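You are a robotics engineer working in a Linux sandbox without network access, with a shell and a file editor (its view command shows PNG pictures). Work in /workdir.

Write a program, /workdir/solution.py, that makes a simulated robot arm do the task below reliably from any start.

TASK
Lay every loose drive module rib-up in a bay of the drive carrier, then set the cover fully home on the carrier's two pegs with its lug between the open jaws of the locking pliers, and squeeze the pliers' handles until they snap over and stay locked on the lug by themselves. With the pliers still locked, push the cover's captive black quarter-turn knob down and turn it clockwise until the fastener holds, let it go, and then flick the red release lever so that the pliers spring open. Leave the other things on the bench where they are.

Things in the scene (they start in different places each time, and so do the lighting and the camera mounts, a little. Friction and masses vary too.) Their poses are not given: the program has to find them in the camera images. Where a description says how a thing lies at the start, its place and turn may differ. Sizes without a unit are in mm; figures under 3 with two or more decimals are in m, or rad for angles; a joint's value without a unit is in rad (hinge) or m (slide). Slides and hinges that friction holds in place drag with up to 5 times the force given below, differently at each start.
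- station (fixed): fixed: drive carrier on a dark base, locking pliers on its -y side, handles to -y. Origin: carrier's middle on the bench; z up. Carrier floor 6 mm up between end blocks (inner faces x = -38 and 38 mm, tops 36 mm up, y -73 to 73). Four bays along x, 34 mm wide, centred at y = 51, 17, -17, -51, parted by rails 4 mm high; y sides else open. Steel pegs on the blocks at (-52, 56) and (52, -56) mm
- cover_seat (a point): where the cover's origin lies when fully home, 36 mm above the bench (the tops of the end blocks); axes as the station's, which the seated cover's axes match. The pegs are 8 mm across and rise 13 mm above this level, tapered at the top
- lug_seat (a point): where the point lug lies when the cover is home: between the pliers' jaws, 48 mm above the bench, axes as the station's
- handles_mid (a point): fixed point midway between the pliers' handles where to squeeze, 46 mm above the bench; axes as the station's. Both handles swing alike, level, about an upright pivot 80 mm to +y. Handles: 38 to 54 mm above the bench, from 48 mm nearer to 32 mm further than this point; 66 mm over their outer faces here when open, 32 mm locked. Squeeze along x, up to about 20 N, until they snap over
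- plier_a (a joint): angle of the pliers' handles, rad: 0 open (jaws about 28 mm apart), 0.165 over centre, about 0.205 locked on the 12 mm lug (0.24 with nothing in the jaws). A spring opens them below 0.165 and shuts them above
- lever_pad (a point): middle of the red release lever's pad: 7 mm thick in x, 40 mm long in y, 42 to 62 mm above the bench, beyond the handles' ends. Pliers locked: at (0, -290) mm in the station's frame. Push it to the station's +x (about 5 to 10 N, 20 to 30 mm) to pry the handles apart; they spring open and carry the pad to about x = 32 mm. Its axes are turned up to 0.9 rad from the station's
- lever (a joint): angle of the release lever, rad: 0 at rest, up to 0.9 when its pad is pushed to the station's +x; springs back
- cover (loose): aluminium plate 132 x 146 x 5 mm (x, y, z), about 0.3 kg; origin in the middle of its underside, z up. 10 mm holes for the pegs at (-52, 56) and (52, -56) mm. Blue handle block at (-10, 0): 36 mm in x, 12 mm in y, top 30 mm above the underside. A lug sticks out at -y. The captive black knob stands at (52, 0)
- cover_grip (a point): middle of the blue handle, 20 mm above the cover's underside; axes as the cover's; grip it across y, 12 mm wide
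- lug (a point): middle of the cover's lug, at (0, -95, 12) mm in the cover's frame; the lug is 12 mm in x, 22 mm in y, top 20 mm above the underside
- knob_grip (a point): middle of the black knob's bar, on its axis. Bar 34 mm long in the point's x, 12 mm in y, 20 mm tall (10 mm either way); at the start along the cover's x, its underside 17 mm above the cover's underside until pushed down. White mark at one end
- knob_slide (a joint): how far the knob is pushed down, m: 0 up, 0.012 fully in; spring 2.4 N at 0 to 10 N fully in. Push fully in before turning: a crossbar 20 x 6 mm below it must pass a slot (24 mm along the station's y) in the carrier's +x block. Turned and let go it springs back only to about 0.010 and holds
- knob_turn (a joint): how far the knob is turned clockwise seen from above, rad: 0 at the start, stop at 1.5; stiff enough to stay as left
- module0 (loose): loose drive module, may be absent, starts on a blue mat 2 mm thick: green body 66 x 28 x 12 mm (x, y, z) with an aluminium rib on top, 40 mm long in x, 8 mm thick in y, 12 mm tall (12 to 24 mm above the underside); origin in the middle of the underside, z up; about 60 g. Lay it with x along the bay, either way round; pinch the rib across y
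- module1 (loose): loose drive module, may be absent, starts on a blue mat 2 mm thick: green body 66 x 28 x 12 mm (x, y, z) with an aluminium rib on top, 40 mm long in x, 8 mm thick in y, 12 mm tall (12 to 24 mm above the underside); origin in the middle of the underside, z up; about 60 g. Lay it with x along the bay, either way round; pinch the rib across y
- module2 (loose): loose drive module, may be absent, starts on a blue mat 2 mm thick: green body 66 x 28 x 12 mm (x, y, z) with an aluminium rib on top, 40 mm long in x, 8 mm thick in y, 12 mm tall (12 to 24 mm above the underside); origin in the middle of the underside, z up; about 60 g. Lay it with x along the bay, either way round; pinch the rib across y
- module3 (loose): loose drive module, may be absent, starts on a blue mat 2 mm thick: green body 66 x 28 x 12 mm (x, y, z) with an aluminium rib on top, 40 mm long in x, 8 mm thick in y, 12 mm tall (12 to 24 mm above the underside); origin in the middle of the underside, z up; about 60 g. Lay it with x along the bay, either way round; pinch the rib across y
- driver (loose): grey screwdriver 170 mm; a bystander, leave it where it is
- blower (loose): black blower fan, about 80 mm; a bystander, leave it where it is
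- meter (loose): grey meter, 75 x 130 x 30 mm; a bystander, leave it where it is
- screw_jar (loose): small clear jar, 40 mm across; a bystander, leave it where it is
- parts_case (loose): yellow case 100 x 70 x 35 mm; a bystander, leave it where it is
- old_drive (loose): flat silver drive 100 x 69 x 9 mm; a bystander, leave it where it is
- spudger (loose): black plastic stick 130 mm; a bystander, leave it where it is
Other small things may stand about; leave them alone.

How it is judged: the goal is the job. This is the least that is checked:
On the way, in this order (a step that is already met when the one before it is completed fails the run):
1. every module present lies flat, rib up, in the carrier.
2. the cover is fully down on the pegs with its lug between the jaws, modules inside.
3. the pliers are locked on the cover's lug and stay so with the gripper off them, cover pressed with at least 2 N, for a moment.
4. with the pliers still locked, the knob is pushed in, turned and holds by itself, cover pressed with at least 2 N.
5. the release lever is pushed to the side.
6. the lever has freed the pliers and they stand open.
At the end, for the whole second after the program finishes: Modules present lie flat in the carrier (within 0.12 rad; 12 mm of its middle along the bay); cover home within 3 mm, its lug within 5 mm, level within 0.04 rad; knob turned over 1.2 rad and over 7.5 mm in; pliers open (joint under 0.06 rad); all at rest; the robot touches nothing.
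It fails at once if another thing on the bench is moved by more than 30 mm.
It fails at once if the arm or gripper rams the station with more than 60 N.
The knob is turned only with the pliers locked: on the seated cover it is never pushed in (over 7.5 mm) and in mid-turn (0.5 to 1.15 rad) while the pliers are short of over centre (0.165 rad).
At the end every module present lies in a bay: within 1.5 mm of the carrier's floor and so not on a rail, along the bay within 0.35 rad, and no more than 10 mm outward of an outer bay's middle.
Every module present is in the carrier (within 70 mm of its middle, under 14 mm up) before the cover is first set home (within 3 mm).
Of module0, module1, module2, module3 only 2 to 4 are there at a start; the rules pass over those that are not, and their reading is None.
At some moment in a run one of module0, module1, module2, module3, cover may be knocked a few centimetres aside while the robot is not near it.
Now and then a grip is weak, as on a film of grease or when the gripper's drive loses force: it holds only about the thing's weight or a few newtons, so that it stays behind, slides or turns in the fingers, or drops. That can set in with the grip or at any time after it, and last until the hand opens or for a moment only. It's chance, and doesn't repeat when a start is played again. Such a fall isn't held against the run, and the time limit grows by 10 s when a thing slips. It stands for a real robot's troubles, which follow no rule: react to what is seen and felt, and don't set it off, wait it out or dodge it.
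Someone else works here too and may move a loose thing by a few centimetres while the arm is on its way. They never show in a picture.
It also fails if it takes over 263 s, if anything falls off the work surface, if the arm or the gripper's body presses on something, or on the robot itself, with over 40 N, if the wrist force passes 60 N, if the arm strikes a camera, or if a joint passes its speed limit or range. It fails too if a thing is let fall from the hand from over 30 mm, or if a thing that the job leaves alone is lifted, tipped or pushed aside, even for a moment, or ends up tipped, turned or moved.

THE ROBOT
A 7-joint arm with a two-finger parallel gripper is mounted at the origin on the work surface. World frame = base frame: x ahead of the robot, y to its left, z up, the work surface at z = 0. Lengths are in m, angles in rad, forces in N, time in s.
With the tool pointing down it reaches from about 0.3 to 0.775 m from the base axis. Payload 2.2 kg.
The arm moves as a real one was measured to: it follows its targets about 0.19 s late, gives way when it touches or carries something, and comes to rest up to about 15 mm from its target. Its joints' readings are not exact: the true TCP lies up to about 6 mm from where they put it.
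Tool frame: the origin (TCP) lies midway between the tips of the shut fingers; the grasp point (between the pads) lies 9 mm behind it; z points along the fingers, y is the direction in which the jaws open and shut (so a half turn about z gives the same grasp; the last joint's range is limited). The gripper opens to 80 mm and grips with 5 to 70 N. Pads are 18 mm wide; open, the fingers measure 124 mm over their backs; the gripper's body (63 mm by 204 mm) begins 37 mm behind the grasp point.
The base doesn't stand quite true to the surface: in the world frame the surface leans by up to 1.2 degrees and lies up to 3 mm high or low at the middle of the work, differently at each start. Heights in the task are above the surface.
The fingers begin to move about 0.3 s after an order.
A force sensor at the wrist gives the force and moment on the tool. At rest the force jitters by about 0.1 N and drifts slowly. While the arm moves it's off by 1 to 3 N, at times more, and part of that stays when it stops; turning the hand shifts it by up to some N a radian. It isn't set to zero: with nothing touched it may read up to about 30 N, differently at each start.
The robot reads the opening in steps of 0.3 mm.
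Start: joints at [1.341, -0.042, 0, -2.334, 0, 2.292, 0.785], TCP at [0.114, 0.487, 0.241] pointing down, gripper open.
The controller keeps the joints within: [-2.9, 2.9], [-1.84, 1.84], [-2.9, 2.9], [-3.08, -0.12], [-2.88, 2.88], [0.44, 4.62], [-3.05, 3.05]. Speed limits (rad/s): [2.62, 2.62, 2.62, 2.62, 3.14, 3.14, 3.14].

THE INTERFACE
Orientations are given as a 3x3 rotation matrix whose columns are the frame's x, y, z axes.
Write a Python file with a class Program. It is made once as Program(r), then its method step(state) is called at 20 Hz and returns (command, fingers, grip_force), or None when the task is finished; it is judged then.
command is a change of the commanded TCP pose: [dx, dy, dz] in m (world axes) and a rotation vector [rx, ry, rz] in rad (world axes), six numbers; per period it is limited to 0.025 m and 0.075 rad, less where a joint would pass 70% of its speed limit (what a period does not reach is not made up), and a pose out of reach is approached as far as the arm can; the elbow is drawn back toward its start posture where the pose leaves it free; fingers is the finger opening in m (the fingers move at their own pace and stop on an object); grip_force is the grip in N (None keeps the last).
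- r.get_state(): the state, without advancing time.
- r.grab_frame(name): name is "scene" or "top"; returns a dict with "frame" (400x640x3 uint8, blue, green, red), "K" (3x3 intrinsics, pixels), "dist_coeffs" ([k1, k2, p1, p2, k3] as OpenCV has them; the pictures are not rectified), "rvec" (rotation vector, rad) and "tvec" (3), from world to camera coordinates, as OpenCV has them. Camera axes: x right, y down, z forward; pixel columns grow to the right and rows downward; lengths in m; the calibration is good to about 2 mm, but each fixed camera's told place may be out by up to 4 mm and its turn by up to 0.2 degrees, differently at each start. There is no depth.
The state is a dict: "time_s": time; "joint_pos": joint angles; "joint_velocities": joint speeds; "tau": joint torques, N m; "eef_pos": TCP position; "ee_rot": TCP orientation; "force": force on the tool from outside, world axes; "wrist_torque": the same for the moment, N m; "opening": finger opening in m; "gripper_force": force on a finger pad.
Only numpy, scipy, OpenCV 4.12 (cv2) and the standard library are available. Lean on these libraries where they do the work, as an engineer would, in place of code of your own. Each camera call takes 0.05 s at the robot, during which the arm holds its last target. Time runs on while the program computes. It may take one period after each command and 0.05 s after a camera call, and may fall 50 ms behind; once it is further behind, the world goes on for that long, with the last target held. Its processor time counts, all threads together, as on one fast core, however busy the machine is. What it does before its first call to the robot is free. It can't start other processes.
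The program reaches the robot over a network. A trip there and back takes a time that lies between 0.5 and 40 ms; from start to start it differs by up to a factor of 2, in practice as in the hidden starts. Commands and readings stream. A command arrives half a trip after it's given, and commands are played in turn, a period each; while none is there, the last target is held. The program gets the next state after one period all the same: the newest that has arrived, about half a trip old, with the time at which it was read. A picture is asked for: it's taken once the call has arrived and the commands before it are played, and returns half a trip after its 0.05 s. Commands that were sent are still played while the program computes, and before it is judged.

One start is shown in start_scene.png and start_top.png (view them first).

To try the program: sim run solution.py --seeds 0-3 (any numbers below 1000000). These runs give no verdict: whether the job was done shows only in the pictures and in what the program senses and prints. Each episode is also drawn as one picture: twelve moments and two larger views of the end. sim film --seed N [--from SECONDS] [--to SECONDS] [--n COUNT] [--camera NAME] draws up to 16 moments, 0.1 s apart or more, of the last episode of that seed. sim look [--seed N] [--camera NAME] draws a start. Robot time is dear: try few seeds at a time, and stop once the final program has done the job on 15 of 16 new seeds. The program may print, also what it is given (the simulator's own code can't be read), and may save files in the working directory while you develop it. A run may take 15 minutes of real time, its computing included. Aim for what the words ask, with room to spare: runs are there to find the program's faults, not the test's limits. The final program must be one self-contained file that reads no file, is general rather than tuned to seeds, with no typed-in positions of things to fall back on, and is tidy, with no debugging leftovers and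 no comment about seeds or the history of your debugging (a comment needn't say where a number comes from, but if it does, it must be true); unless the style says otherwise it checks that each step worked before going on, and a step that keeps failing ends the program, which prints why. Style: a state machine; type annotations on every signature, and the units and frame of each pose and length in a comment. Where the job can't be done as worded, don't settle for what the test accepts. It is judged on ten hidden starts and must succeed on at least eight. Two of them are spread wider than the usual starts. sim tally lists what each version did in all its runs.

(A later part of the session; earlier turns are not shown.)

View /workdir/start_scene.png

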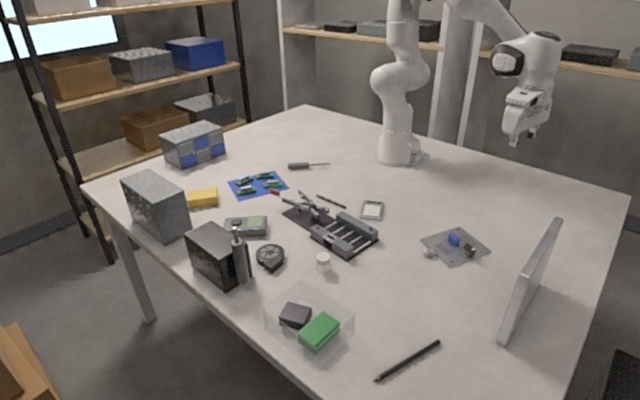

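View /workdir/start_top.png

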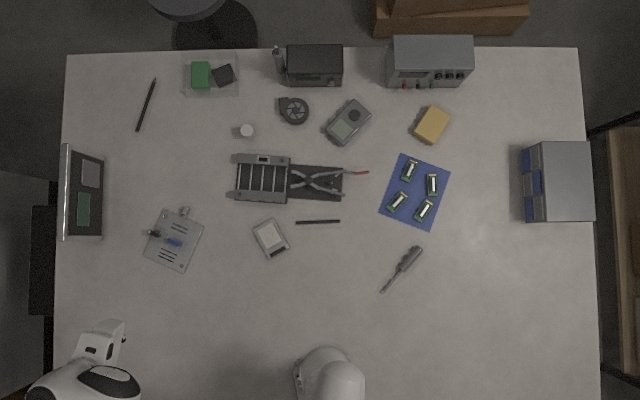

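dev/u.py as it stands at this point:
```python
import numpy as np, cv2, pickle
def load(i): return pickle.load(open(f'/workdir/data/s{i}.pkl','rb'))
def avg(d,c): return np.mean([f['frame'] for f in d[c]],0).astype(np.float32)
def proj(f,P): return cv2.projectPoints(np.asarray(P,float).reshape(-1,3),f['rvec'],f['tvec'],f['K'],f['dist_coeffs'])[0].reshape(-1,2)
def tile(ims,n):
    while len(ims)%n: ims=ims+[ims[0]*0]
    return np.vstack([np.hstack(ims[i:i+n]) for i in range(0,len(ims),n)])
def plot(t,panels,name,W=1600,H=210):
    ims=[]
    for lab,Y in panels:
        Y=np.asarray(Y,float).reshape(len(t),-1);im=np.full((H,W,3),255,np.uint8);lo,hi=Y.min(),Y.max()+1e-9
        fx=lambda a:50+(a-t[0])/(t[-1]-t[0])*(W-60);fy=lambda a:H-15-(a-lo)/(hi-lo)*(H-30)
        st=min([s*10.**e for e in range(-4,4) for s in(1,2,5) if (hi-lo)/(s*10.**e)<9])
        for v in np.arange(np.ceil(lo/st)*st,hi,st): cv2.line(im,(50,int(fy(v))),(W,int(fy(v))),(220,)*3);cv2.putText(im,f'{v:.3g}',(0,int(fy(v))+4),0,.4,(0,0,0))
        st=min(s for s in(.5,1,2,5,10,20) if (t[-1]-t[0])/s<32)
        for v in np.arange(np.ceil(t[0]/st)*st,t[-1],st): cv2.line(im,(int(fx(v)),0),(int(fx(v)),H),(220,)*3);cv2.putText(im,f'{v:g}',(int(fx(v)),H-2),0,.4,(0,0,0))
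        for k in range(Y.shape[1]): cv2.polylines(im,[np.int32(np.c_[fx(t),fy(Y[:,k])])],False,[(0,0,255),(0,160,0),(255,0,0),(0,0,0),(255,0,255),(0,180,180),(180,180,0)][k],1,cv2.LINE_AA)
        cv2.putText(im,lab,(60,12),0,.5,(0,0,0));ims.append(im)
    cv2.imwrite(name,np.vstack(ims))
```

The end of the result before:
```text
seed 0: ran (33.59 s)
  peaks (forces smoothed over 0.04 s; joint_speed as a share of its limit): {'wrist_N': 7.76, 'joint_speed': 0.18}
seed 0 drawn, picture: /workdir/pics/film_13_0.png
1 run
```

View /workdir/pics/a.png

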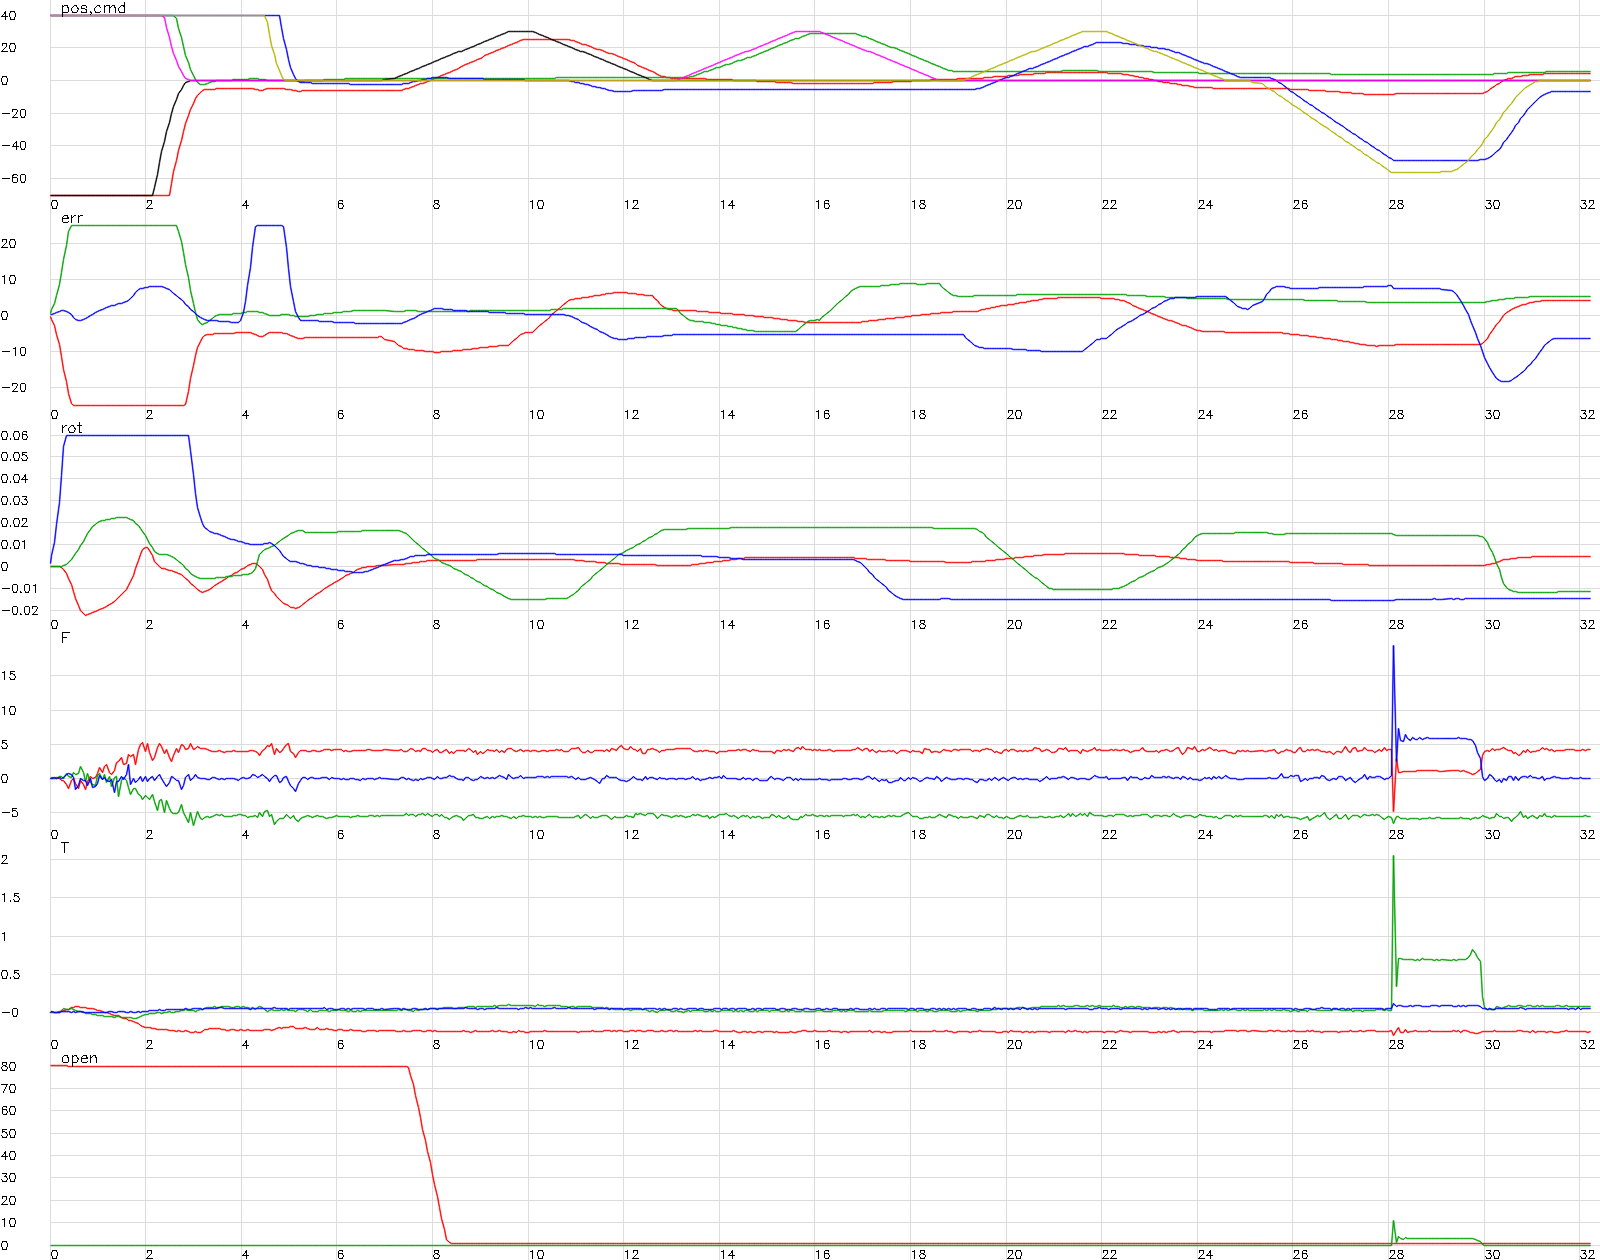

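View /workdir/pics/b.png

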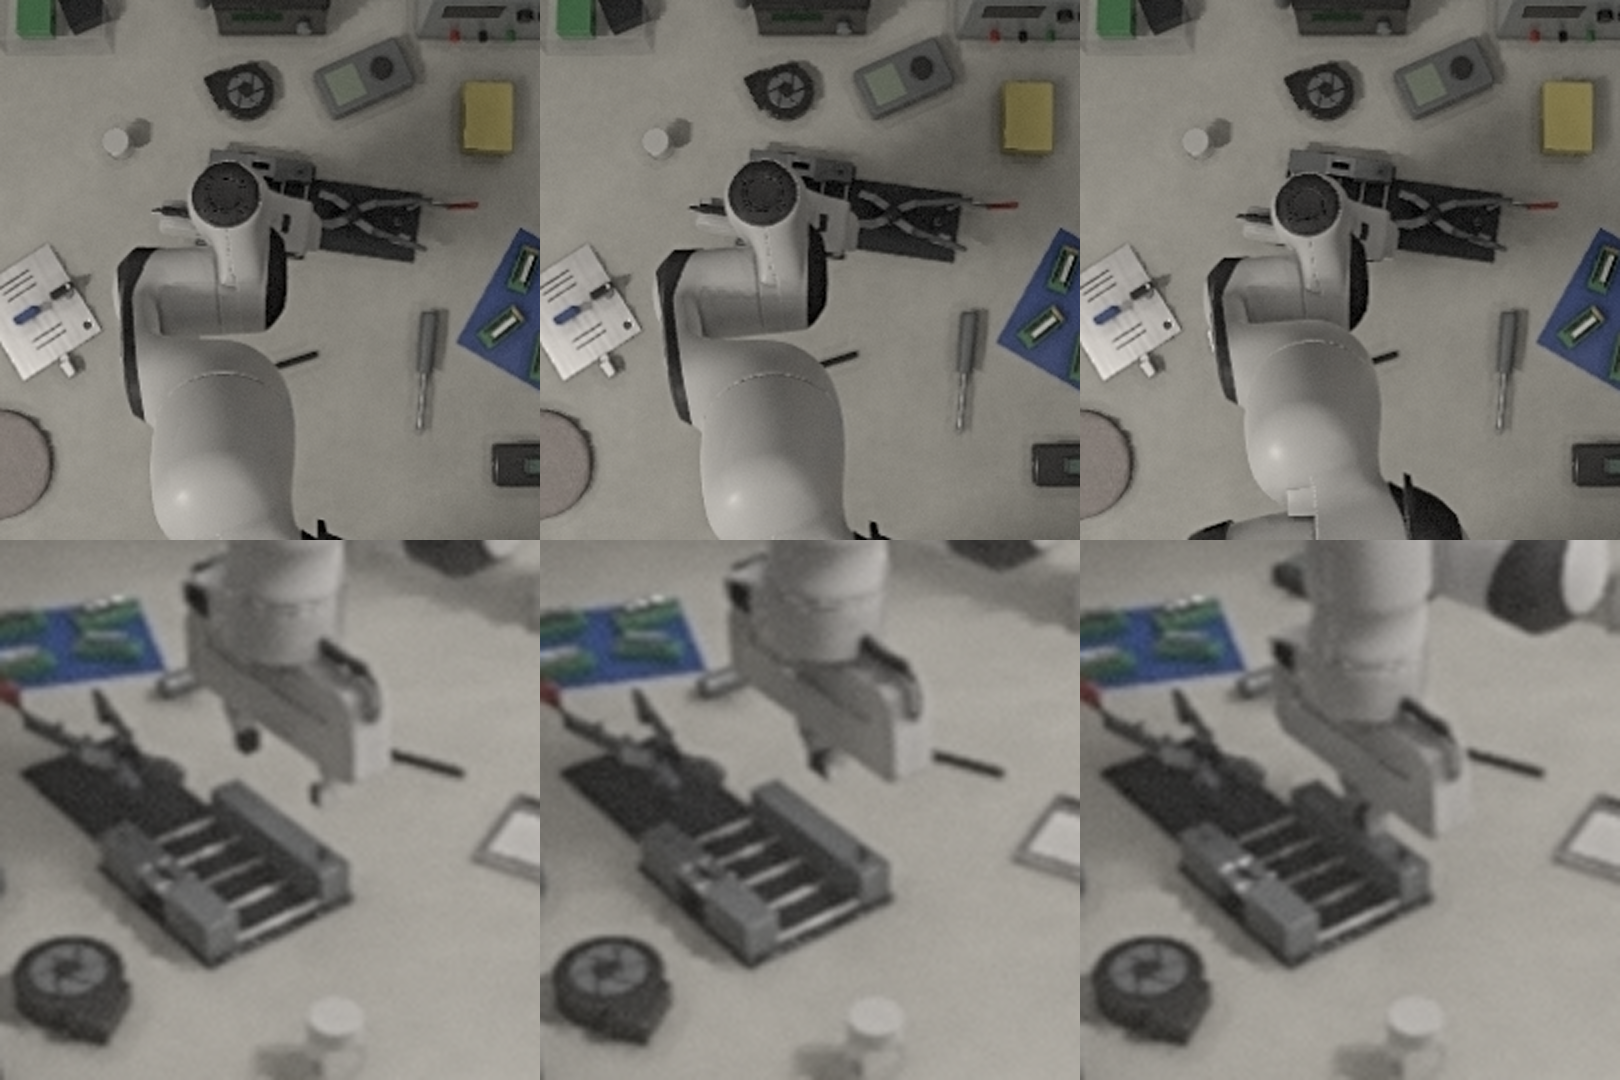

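```bash
cd /workdir/dev; cat > kin.py <<'E'
import numpy as np
from scipy.spatial.transform import Rotation as Rot
A=[0,0,0,.0825,-.0825,0,.088];Dd=[.333,0,.316,0,.384,0,0];AL=np.pi/2*np.array([0,-1,1,1,-1,1,1])
def fk(q,L=.107+.1034+.009):
    T=np.eye(4);Z=[];O=[]
    for a,d,al,t in zip(A,Dd,AL,q):
        ca,sa,c,s=np.cos(al),np.sin(al),np.cos(t),np.sin(t)
        T=T@np.array([[c,-s,0,a],[s*ca,c*ca,-sa,-sa*d],[s*sa,c*sa,ca,ca*d],[0,0,0,1]]);Z.append(T[:3,2]);O.append(T[:3,3])
    p=T[:3,3]+L*T[:3,2];c=.5**.5;R=T[:3,:3]@np.array([[c,c,0],[-c,c,0],[0,0,1]]);Z=np.array(Z)
    return p,R,np.vstack([np.cross(Z,p-np.array(O)).T,Z.T])
Q0=np.array([1.341,-.042,0,-2.334,0,2.292,.785])
def ik(q,p,R,g=.05):
    for i in range(3):
        a,B,J=fk(q);Ji=np.linalg.pinv(J);q=q+Ji@np.r_[p-a,Rot.from_matrix(R@B.T).as_rotvec()]+(i==0)*g*(np.eye(7)-Ji@J)@(Q0-q)
    return q
E
python3 -c "
from u import *;from kin import *
L,P=pickle.load(open('../data/arm1.pkl','rb'))
g=lambda k:np.array([l[0][k] for l in L]);t=g('time_s');Q=g('joint_pos');p=g('eef_pos')
print(fk(Q0)[0])
for i in(0,100,300,570):print(fk(Q[i])[0]-p[i],Rot.from_matrix(fk(Q[i])[1]@L[i][0]['ee_rot'].T).as_rotvec(),p[i])
q=Q[0];C=[]
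for l in L:q=ik(q,l[1],l[2]);C.append(q)
C=np.array(C);k=100;T=g('tau')
plot(t[k:],[('q',Q[k:]-Q[250]),('qc',C[k:]-C[250]),('e',(Q-C)[k:]),('tau',(T-T[250])[k:,:4].clip(-4,4)),('tau',(T-T[250])[k:,4:].clip(-1,1))],'../pics/a.png',H=260);print(Q[250],C[250])
"
```

View /workdir/pics/a.png

```text
[0.11389448 0.48687726 0.24119274]
[-1.67122507e-07 -7.18256023e-07 -1.99998640e-04] [9.66558260e-10 4.15405556e-09 1.15669871e-06] [0.1135091  0.48523114 0.23966298]
[-2.86292753e-06 -3.58149019e-06 -1.99947435e-04] [1.65578338e-08 2.07136660e-08 1.15640256e-06] [0.5265161  0.05202603 0.10285256]
[-3.58833693e-06  8.55686529e-07 -1.99965976e-04] [ 2.07532630e-08 -4.94889149e-09  1.15650980e-06] [0.53108758 0.07210369 0.0844539 ]
[-2.82481064e-06  1.06352344e-07 -1.99980022e-04] [ 1.63373835e-08 -6.15092323e-10  1.15659103e-06] [0.52377982 0.05551342 0.0413228 ]
[ 0.12994468  0.37457215 -0.02880886 -2.24809498  0.02510232  2.60796372
  1.01458376] [ 0.58691959  0.39108835 -0.46551159 -2.26740828  0.33561872  2.59528565
  0.80088882]
```

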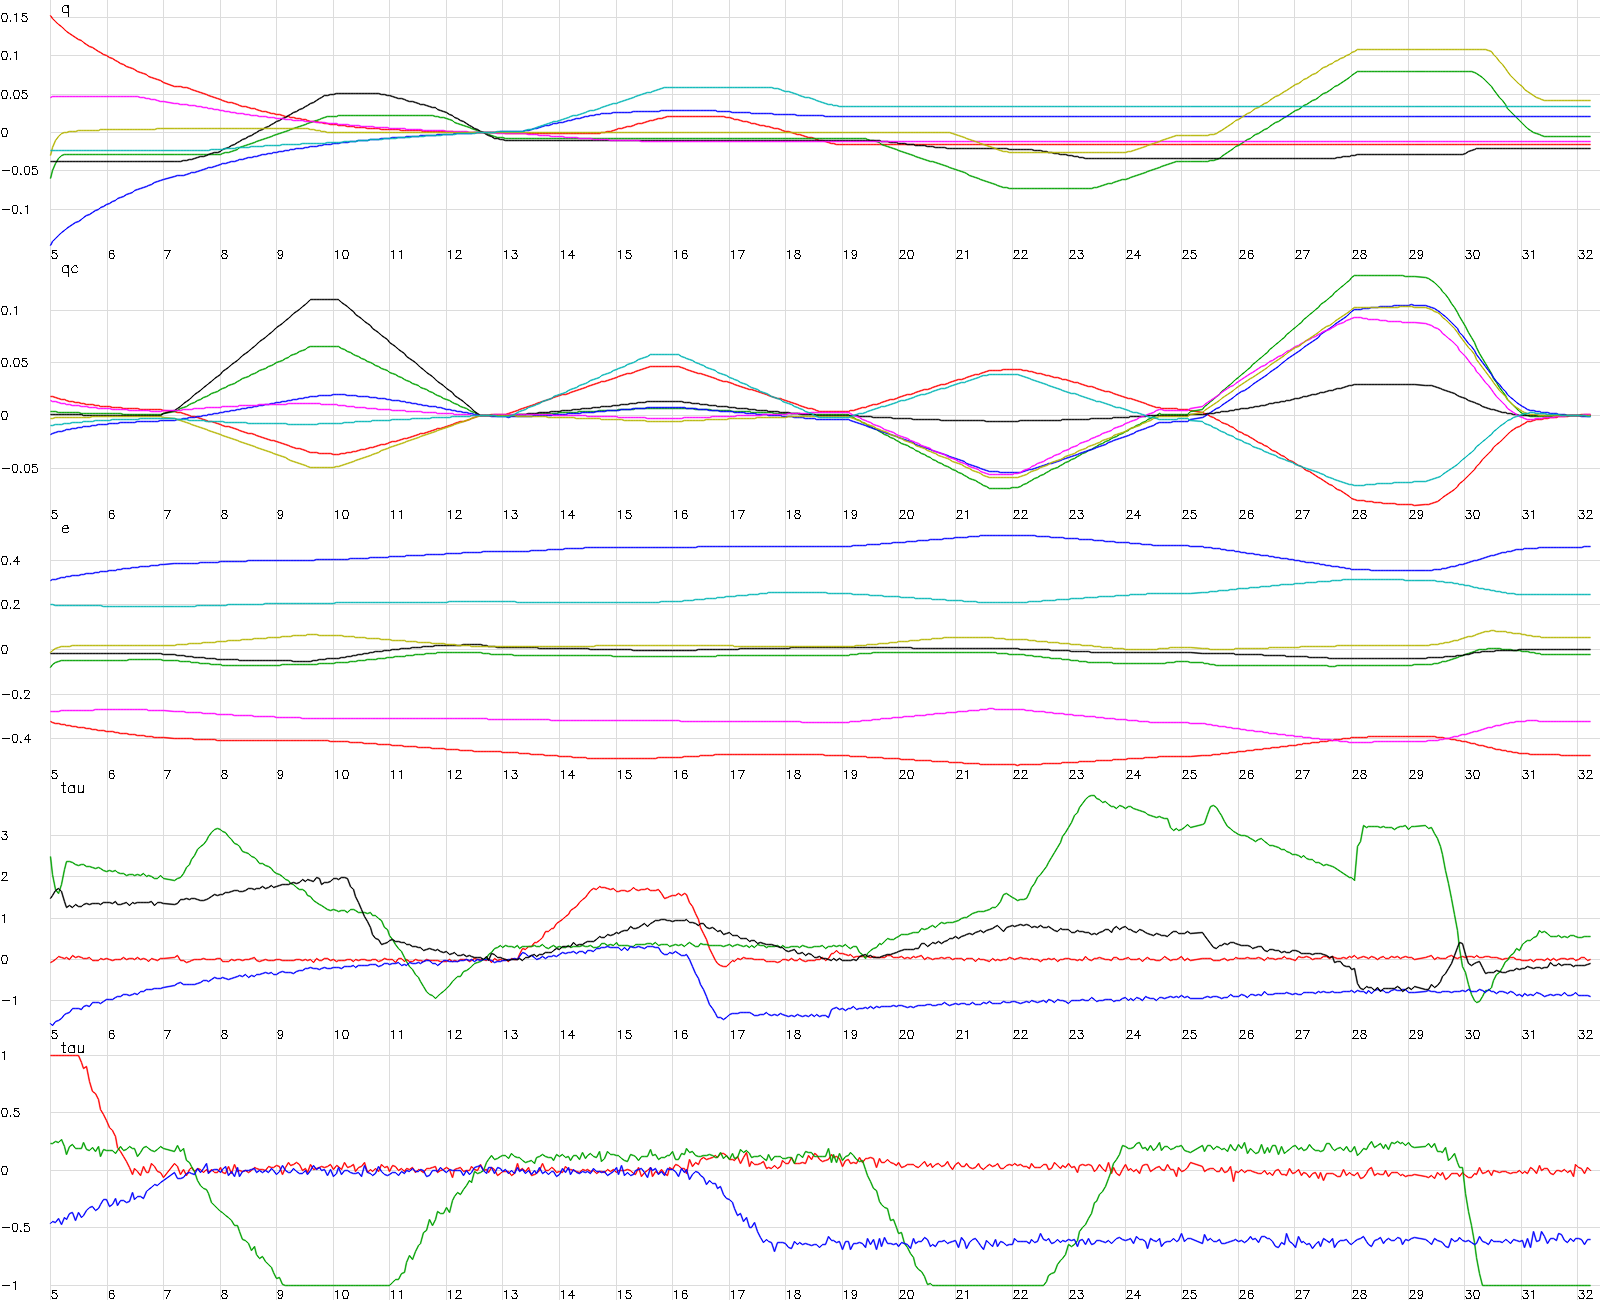

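```bash
cd /workdir/dev; sed -i 's/L=.107+.1034+.009/L=.2192/; s/@(Q0-q)/@((Q0-q)*np.eye(7)[2])/' kin.py; cat > sur.py <<'E'
from kin import *
KQ=np.array([40,30,50,25,35,25,10.]);DQ=np.array([4,6,5,5,3,2,1.])
X0=np.log([750,15,1,37,2,1,.85,1.5,.75,.8,.6,.6,.3,.07])
class Arm:
    def __init__(s,q,x=X0):
        s.q=q.copy();s.v=np.zeros(7);s.x=np.exp(x);s.h=[q.copy()]*40;s.ext=None;s.F=np.zeros(3)
    def step(s,qc):
        x=s.x;p,R,J=fk(s.q);K=J.T@np.diag([x[0]]*3+[x[1]]*3)@J+np.diag(KQ*x[2]);D=J.T@np.diag([x[3]]*3+[x[4]]*3)@J+np.diag(DQ*x[5])
        M=J.T@np.diag([2,2,2,.01,.01,.01])@J+np.diag([.6,.9,.6,.4,.1,.1,.08]);dt=.01;q0=s.h[-1];qq=s.q.copy();Am=M/dt+D+K*dt
        for k in range(5):
            s.h.append(q0+(qc-q0)*(k+1)/5);n=x[13]/dt;i=int(n);c=s.h[-1-i]*(1-n+i)+s.h[-2-i]*(n-i)
            b=M@s.v/dt+K@(c-s.q);v=s.v
            for it in range(6):
                for j in range(7):
                    r=b[j]-Am[j]@v+Am[j,j]*v[j];v[j]=np.sign(r)*max(abs(r)-x[6+j],0)/Am[j,j]
            s.q=s.q+v*dt
if __name__=='__main__':
    from u import *
    from scipy.optimize import least_squares
    from multiprocessing import Pool
    L,P=pickle.load(open('../data/arm1.pkl','rb'));L=L[:548]
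    g=lambda k:np.array([l[0][k] for l in L]);t=g('time_s');Q=g('joint_pos');p=g('eef_pos');c=np.array([l[1] for l in L])
    d=fk(Q0)[0]-p[0];dR=L[0][0]['ee_rot'].T@fk(Q0)[1]
    E=np.array([np.r_[l[0]['eef_pos'],.2*Rot.from_matrix(l[0]['ee_rot']@l[2].T).as_rotvec()] for l in L])
    def sim(x):
        a=Arm(Q[0],x[:14]);q=Q0;o=[]
        for i,l in enumerate(L):
            pp,R,_=fk(a.q);o.append(np.r_[pp,.2*Rot.from_matrix(R@l[2].T).as_rotvec()])
            for k in range(max(1,round((t[min(i+1,len(t)-1)]-t[i])*20))): q=ik(q,l[1]+d+x[14:17]*.01,l[2]@dR,.05);a.step(q)
        return np.array(o)
    x0=np.r_[X0,0,0,0]
    def f(x):return np.r_[((sim(x)-E)*1e3*np.where(t<5.5,.3,1)[:,None]).ravel(),(x-x0)*3]
    with Pool(4) as pl:
        def jac(x):
            r=pl.map(f,[x]+[x+.02*e for e in np.eye(17)]);return (np.array(r[1:])-r[0]).T/.02
        r=least_squares(f,x0,jac,max_nfev=10)
    print(np.exp(r.x[:14]).round(3),r.x[14:],r.fun.std());np.save('../data/sur.npy',r.x[:14]);o=sim(r.x)
    plot(t,[('e',np.c_[E[:,:3]-c,o[:,:3]-c].clip(-.02,.02)),('r',np.c_[E[:,3:],o[:,3:]].clip(-.006,.006)*5)],'../pics/a.png',H=350)
E
export OMP_NUM_THREADS=1; time python3 sur.py
```

View /workdir/pics/a.png

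```text
[3.43815e+02 6.52500e+00 1.22300e+00 2.25360e+01 8.24000e-01 9.39000e-01
 7.45000e-01 1.03200e+00 9.27000e-01 9.20000e-01 6.54000e-01 1.17300e+00
 2.56000e-01 1.15000e-01] [-0.20742021  0.00978588 -0.45245425] 0.40815647939933686

real	0m41.597s
user	1m39.061s
sys	0m0.466s
```

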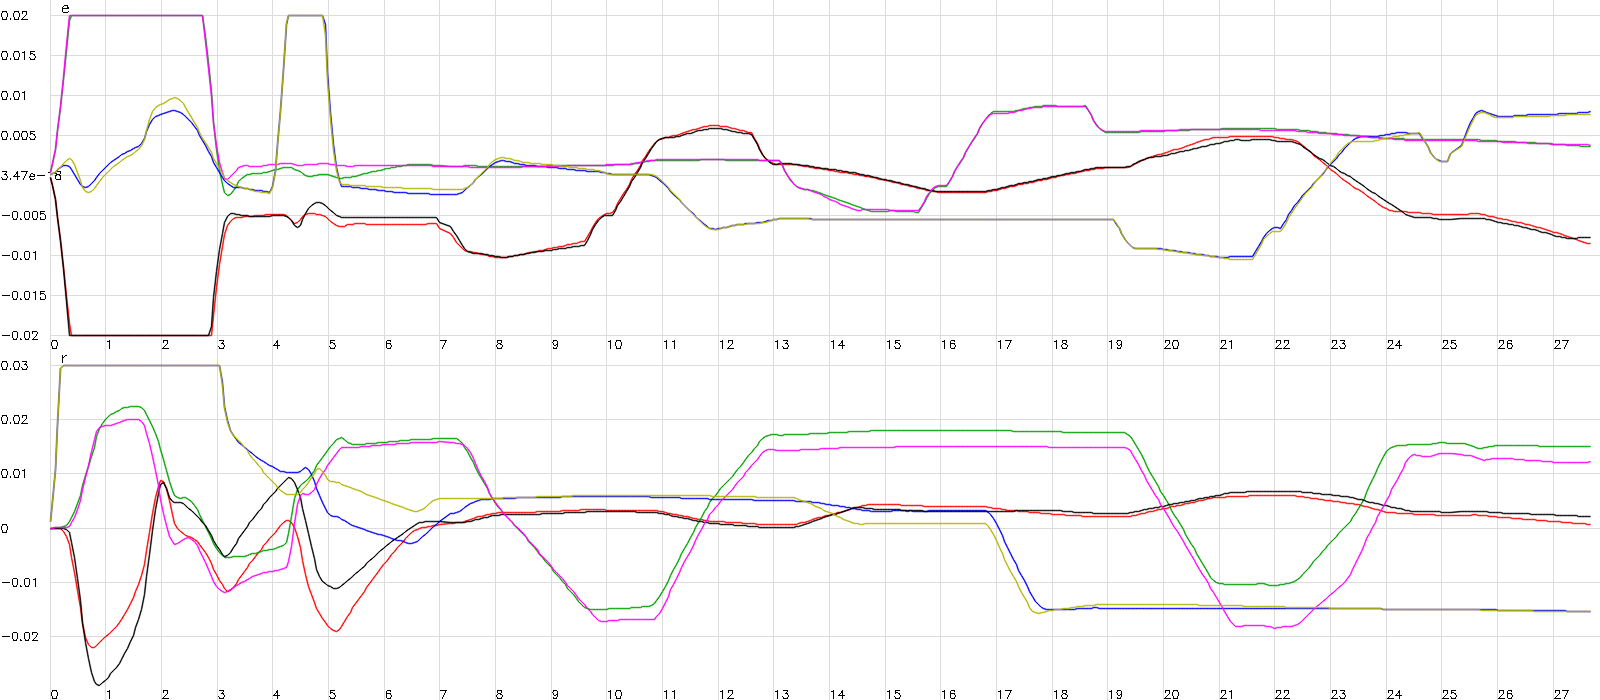

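```bash
cd /workdir/dev; cat > tune.py <<'E'
from sur import *
from u import plot
from multiprocessing import Pool
X=np.load('../data/sur.npy')
def down(y): return Rot.from_euler('z',y).as_matrix()@np.diag([1,-1,-1.])
def trial(G,seed,pl=False):
    ki,kp,ff,dith,boost,kr=G
    rg=np.random.default_rng(seed);p0=np.array([.5,-.3,.1]);q=Q0
    for a in np.linspace(0,1,60):q=ik(q,fk(Q0)[0]*(1-a)+p0*a+[.6*a*(1-a),0,0],down(1.34*(1-a)),.5)
    x=X+rg.normal(size=14)*.12;arm=Arm(q,x);p1=np.array([rg.uniform(.45,.62),rg.uniform(0,.2),.07]);y=rg.uniform(-.5,.5)
    ref=[np.r_[p0,0]]
    def seg(g,T,sm=True):
        a=np.arange(1,int(T*20)+1)/int(T*20);a=a*a*(3-2*a) if sm else a;ref.extend(ref[-1]+(np.array(g)-ref[-1])*a[:,None])
    g=np.r_[p1,y];seg(g,2);seg(g,1.5);seg(g-[0,0,.04,0],2,0);seg(ref[-1],1);seg(g,.7);seg(g+[.01,.02,0,0],.6);seg(ref[-1],1.5);seg(ref[-1]-[.02,0,0,0],2,0);seg(ref[-1],.5);seg(ref[-1]+[.002,-.002,0,.01],.3);seg(ref[-1],1.5);seg(ref[-1]-[0,0,.02,0],1.5,0)
    m=ref[0].copy();I=np.zeros(6);E=[];sg=np.zeros(7)
    for i,r in enumerate(ref):
        p,R,J=fk(arm.q);m+=(ref[max(i-3,0)]-m)*.4
        e=np.r_[m[:3]-p,Rot.from_matrix(down(m[3])@R.T).as_rotvec()];E.append(e)
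        v=r-ref[max(i-1,0)];v=np.r_[v[:3],0,0,v[3]];Ji=np.linalg.pinv(J);dq=Ji@v
        K=J.T@np.diag([350]*3+[7]*3)@J+np.diag(KQ*1.2)
        sg=np.clip(sg+dq/.001*(ff>0)+boost*np.clip(Ji@e/.002,-1,1),-1,1)
        I+=.05*ki*np.r_[1,1,1,kr,kr,kr]*np.clip(e,-np.r_[[.004]*3,[.02]*3],np.r_[[.004]*3,[.02]*3])/(1+(np.linalg.norm(v[:3])/.003)**2)
        o=I+kp*e+ff*J@np.linalg.solve(K,sg*np.exp(X[6:13]))+dith*J@np.linalg.solve(K,np.exp(X[6:13])*np.cos(np.pi/2*(i+np.array([0,0,0,1,1,0,1]))))
        q=ik(q,r[:3]+o[:3]+[-.002,0,-.003],Rot.from_rotvec(o[3:]).as_matrix()@down(r[3]),.05);arm.step(q)
    E=np.array(E)
    if pl:return E
    return np.sqrt((E[50:]**2).mean(0))*1e3
def ev(G):return np.mean([trial(G,s) for s in range(3)],0)
if __name__=='__main__':
    Gs=[(2,0,0,0,0,1),(4,.5,0,0,0,1),(5,.8,0,0,0,1),(3,.3,0,1.5,0,1),(3,.3,0,3,0,1),(3,.3,.8,0,0,1),(3,.3,.8,0,.1,1),(3,.3,.8,0,.25,1),(2,.3,.9,0,.25,1),(3,.6,.8,0,.25,1),(3,.6,.7,0,.5,1),(4,.6,.6,0,.3,1),(2,.6,.8,0,.4,1),(1.5,.3,.8,0,.4,1),(3,.5,.5,.8,.2,1),(3,.5,.7,.4,.2,1)]
    for G,r in zip(Gs,Pool(4).map(ev,Gs)):print(G,r.round(2))
    P=[]
    for G in[Gs[1],Gs[7],Gs[9]]:
        E=trial(G,0,1)*1e3;P+=[(str(G),E[:,:3].clip(-3,3)),('r',E[:,3:].clip(-20,20))]
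    plot(np.arange(len(E))/20,P,'../pics/a.png',H=180)
E
export OMP_NUM_THREADS=1; time python3 tune.py
```

View /workdir/pics/a.png

```text
(2, 0, 0, 0, 0, 1) [2.48 0.59 2.72 2.05 9.14 4.32]
(4, 0.5, 0, 0, 0, 1) [1.86 0.77 2.12 1.34 5.88 3.28]
(5, 0.8, 0, 0, 0, 1) [2.04 1.42 2.27 1.55 5.5  4.01]
(3, 0.3, 0, 1.5, 0, 1) [1.78 0.76 1.98 0.76 2.99 2.49]
(3, 0.3, 0, 3, 0, 1) [1.66 1.04 1.68 1.68 5.37 4.6 ]
(3, 0.3, 0.8, 0, 0, 1) [1.27 0.84 2.12 2.19 2.4  3.  ]
(3, 0.3, 0.8, 0, 0.1, 1) [1.07 0.93 1.42 2.36 1.98 3.09]
(3, 0.3, 0.8, 0, 0.25, 1) [1.03 1.38 1.31 2.22 1.83 3.88]
(2, 0.3, 0.9, 0, 0.25, 1) [0.8  1.17 1.15 2.54 1.27 3.59]
(3, 0.6, 0.8, 0, 0.25, 1) [0.95 1.31 1.22 2.19 1.71 3.7 ]
(3, 0.6, 0.7, 0, 0.5, 1) [1.03 1.81 1.24 1.66 2.47 3.77]
(4, 0.6, 0.6, 0, 0.3, 1) [1.2  1.47 1.46 1.78 2.61 3.76]
(2, 0.6, 0.8, 0, 0.4, 1) [0.84 1.47 1.14 2.03 1.85 3.83]
(1.5, 0.3, 0.8, 0, 0.4, 1) [0.88 1.18 1.27 1.76 2.22 2.63]
(3, 0.5, 0.5, 0.8, 0.2, 1) [1.24 0.76 1.49 1.53 2.18 2.57]
(3, 0.5, 0.7, 0.4, 0.2, 1) [1.02 0.98 1.29 1.92 1.93 3.11]

real	0m11.585s
user	0m29.640s
sys	0m0.287s
```

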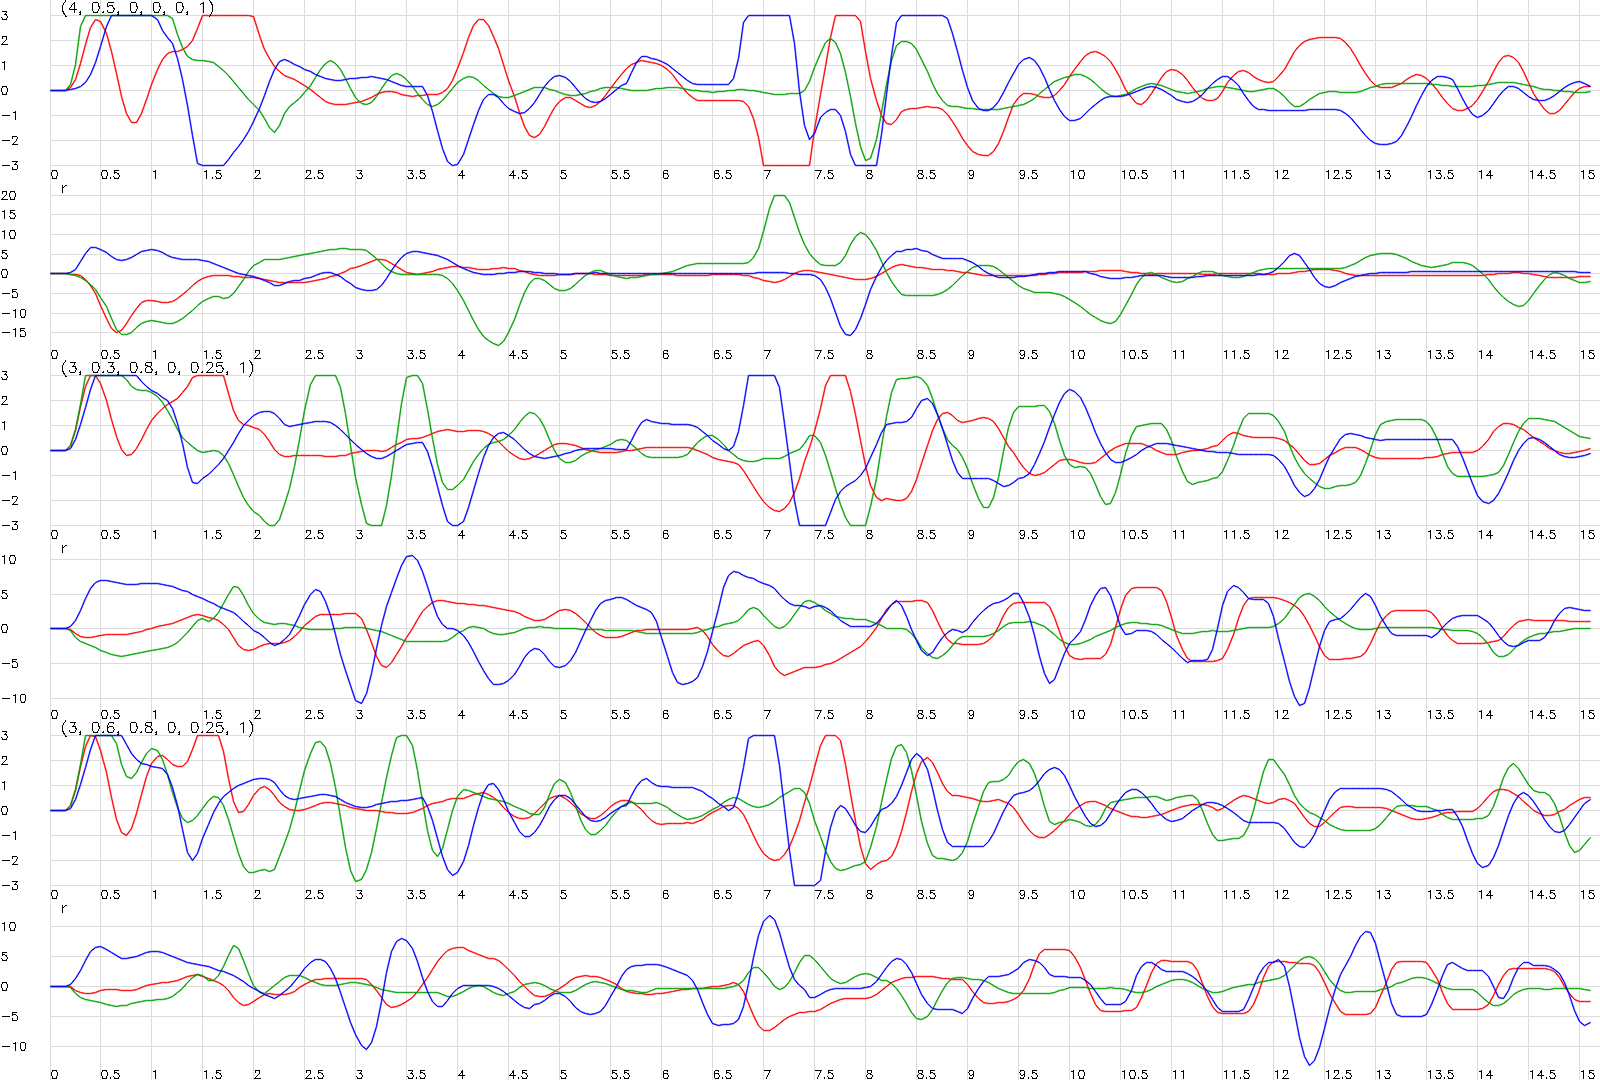

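```bash
cd /workdir/dev; sed -i 's/ki,kp,ff,dith,boost,kr=G/ki,kp,ff,dith,boost,kr,lag,w,kd=G/; s/max(i-3,0)\]-m)\*.4/max(i-3,0)]-m)*lag/; s/dq\/.001/dq\/(.001*w)/; s/o=I+kp\*e+/o=I+kp*e+kd*(e-E[max(i-1,0)])+/' tune.py
cat > tune2.py <<'E'
from tune import *
def cost(G):
    r=np.mean([trial(G,s) for s in range(4)],0);return np.linalg.norm(r*[1,1,.7,.1,.1,.12])
def full(g):return (g[0],g[1],g[2],0,g[3],1,min(g[4],1),g[5],g[6])
if __name__=='__main__':
    mu=np.log([2.5,.5,.85,.05,.7,.5,.5]);sd=np.array([.4,.5,.15,.7,.3,.8,.8]);rg=np.random.default_rng(0);pl=Pool(4)
    for it in range(7):
        S=mu+sd*rg.normal(size=(28,7));c=np.array(pl.map(cost,[full(np.exp(s)) for s in S]));b=S[np.argsort(c)[:7]];mu=b.mean(0);sd=.5*sd+.6*b.std(0);print(np.exp(mu).round(3),np.sort(c)[:3])
    G=full(np.exp(mu));P=[]
    for s in(0,5,6):
        E=trial(G,s,1)*1e3;P+=[('p',E[:,:3].clip(-3,3)),('r',E[:,3:].clip(-20,20))]
    plot(np.arange(len(E))/20,P,'../pics/a.png',H=180)
E
export OMP_NUM_THREADS=1; time python3 tune2.py
```

View /workdir/pics/a.png

```text
[2.015 0.43  0.85  0.058 0.582 0.546 0.731] [1.5291862  1.57509308 1.59463938]
[1.485 0.378 0.884 0.049 0.474 0.424 0.683] [1.39889621 1.47006571 1.55502876]
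[1.323 0.449 0.868 0.074 0.406 0.554 0.785] [1.22896203 1.28331806 1.39601117]
[1.36  0.437 0.866 0.093 0.364 0.487 0.679] [1.20180078 1.26674716 1.28781161]
[1.248 0.407 0.886 0.097 0.342 0.572 0.983] [1.16878006 1.18533517 1.2392322 ]
[1.346 0.52  0.904 0.115 0.351 0.42  1.025] [1.15818435 1.17386666 1.21222084]
[1.441 0.471 0.875 0.1   0.337 0.945 1.058] [1.18239494 1.20691629 1.20898168]

real	2m16.898s
user	7m25.996s
sys	0m0.387s
```

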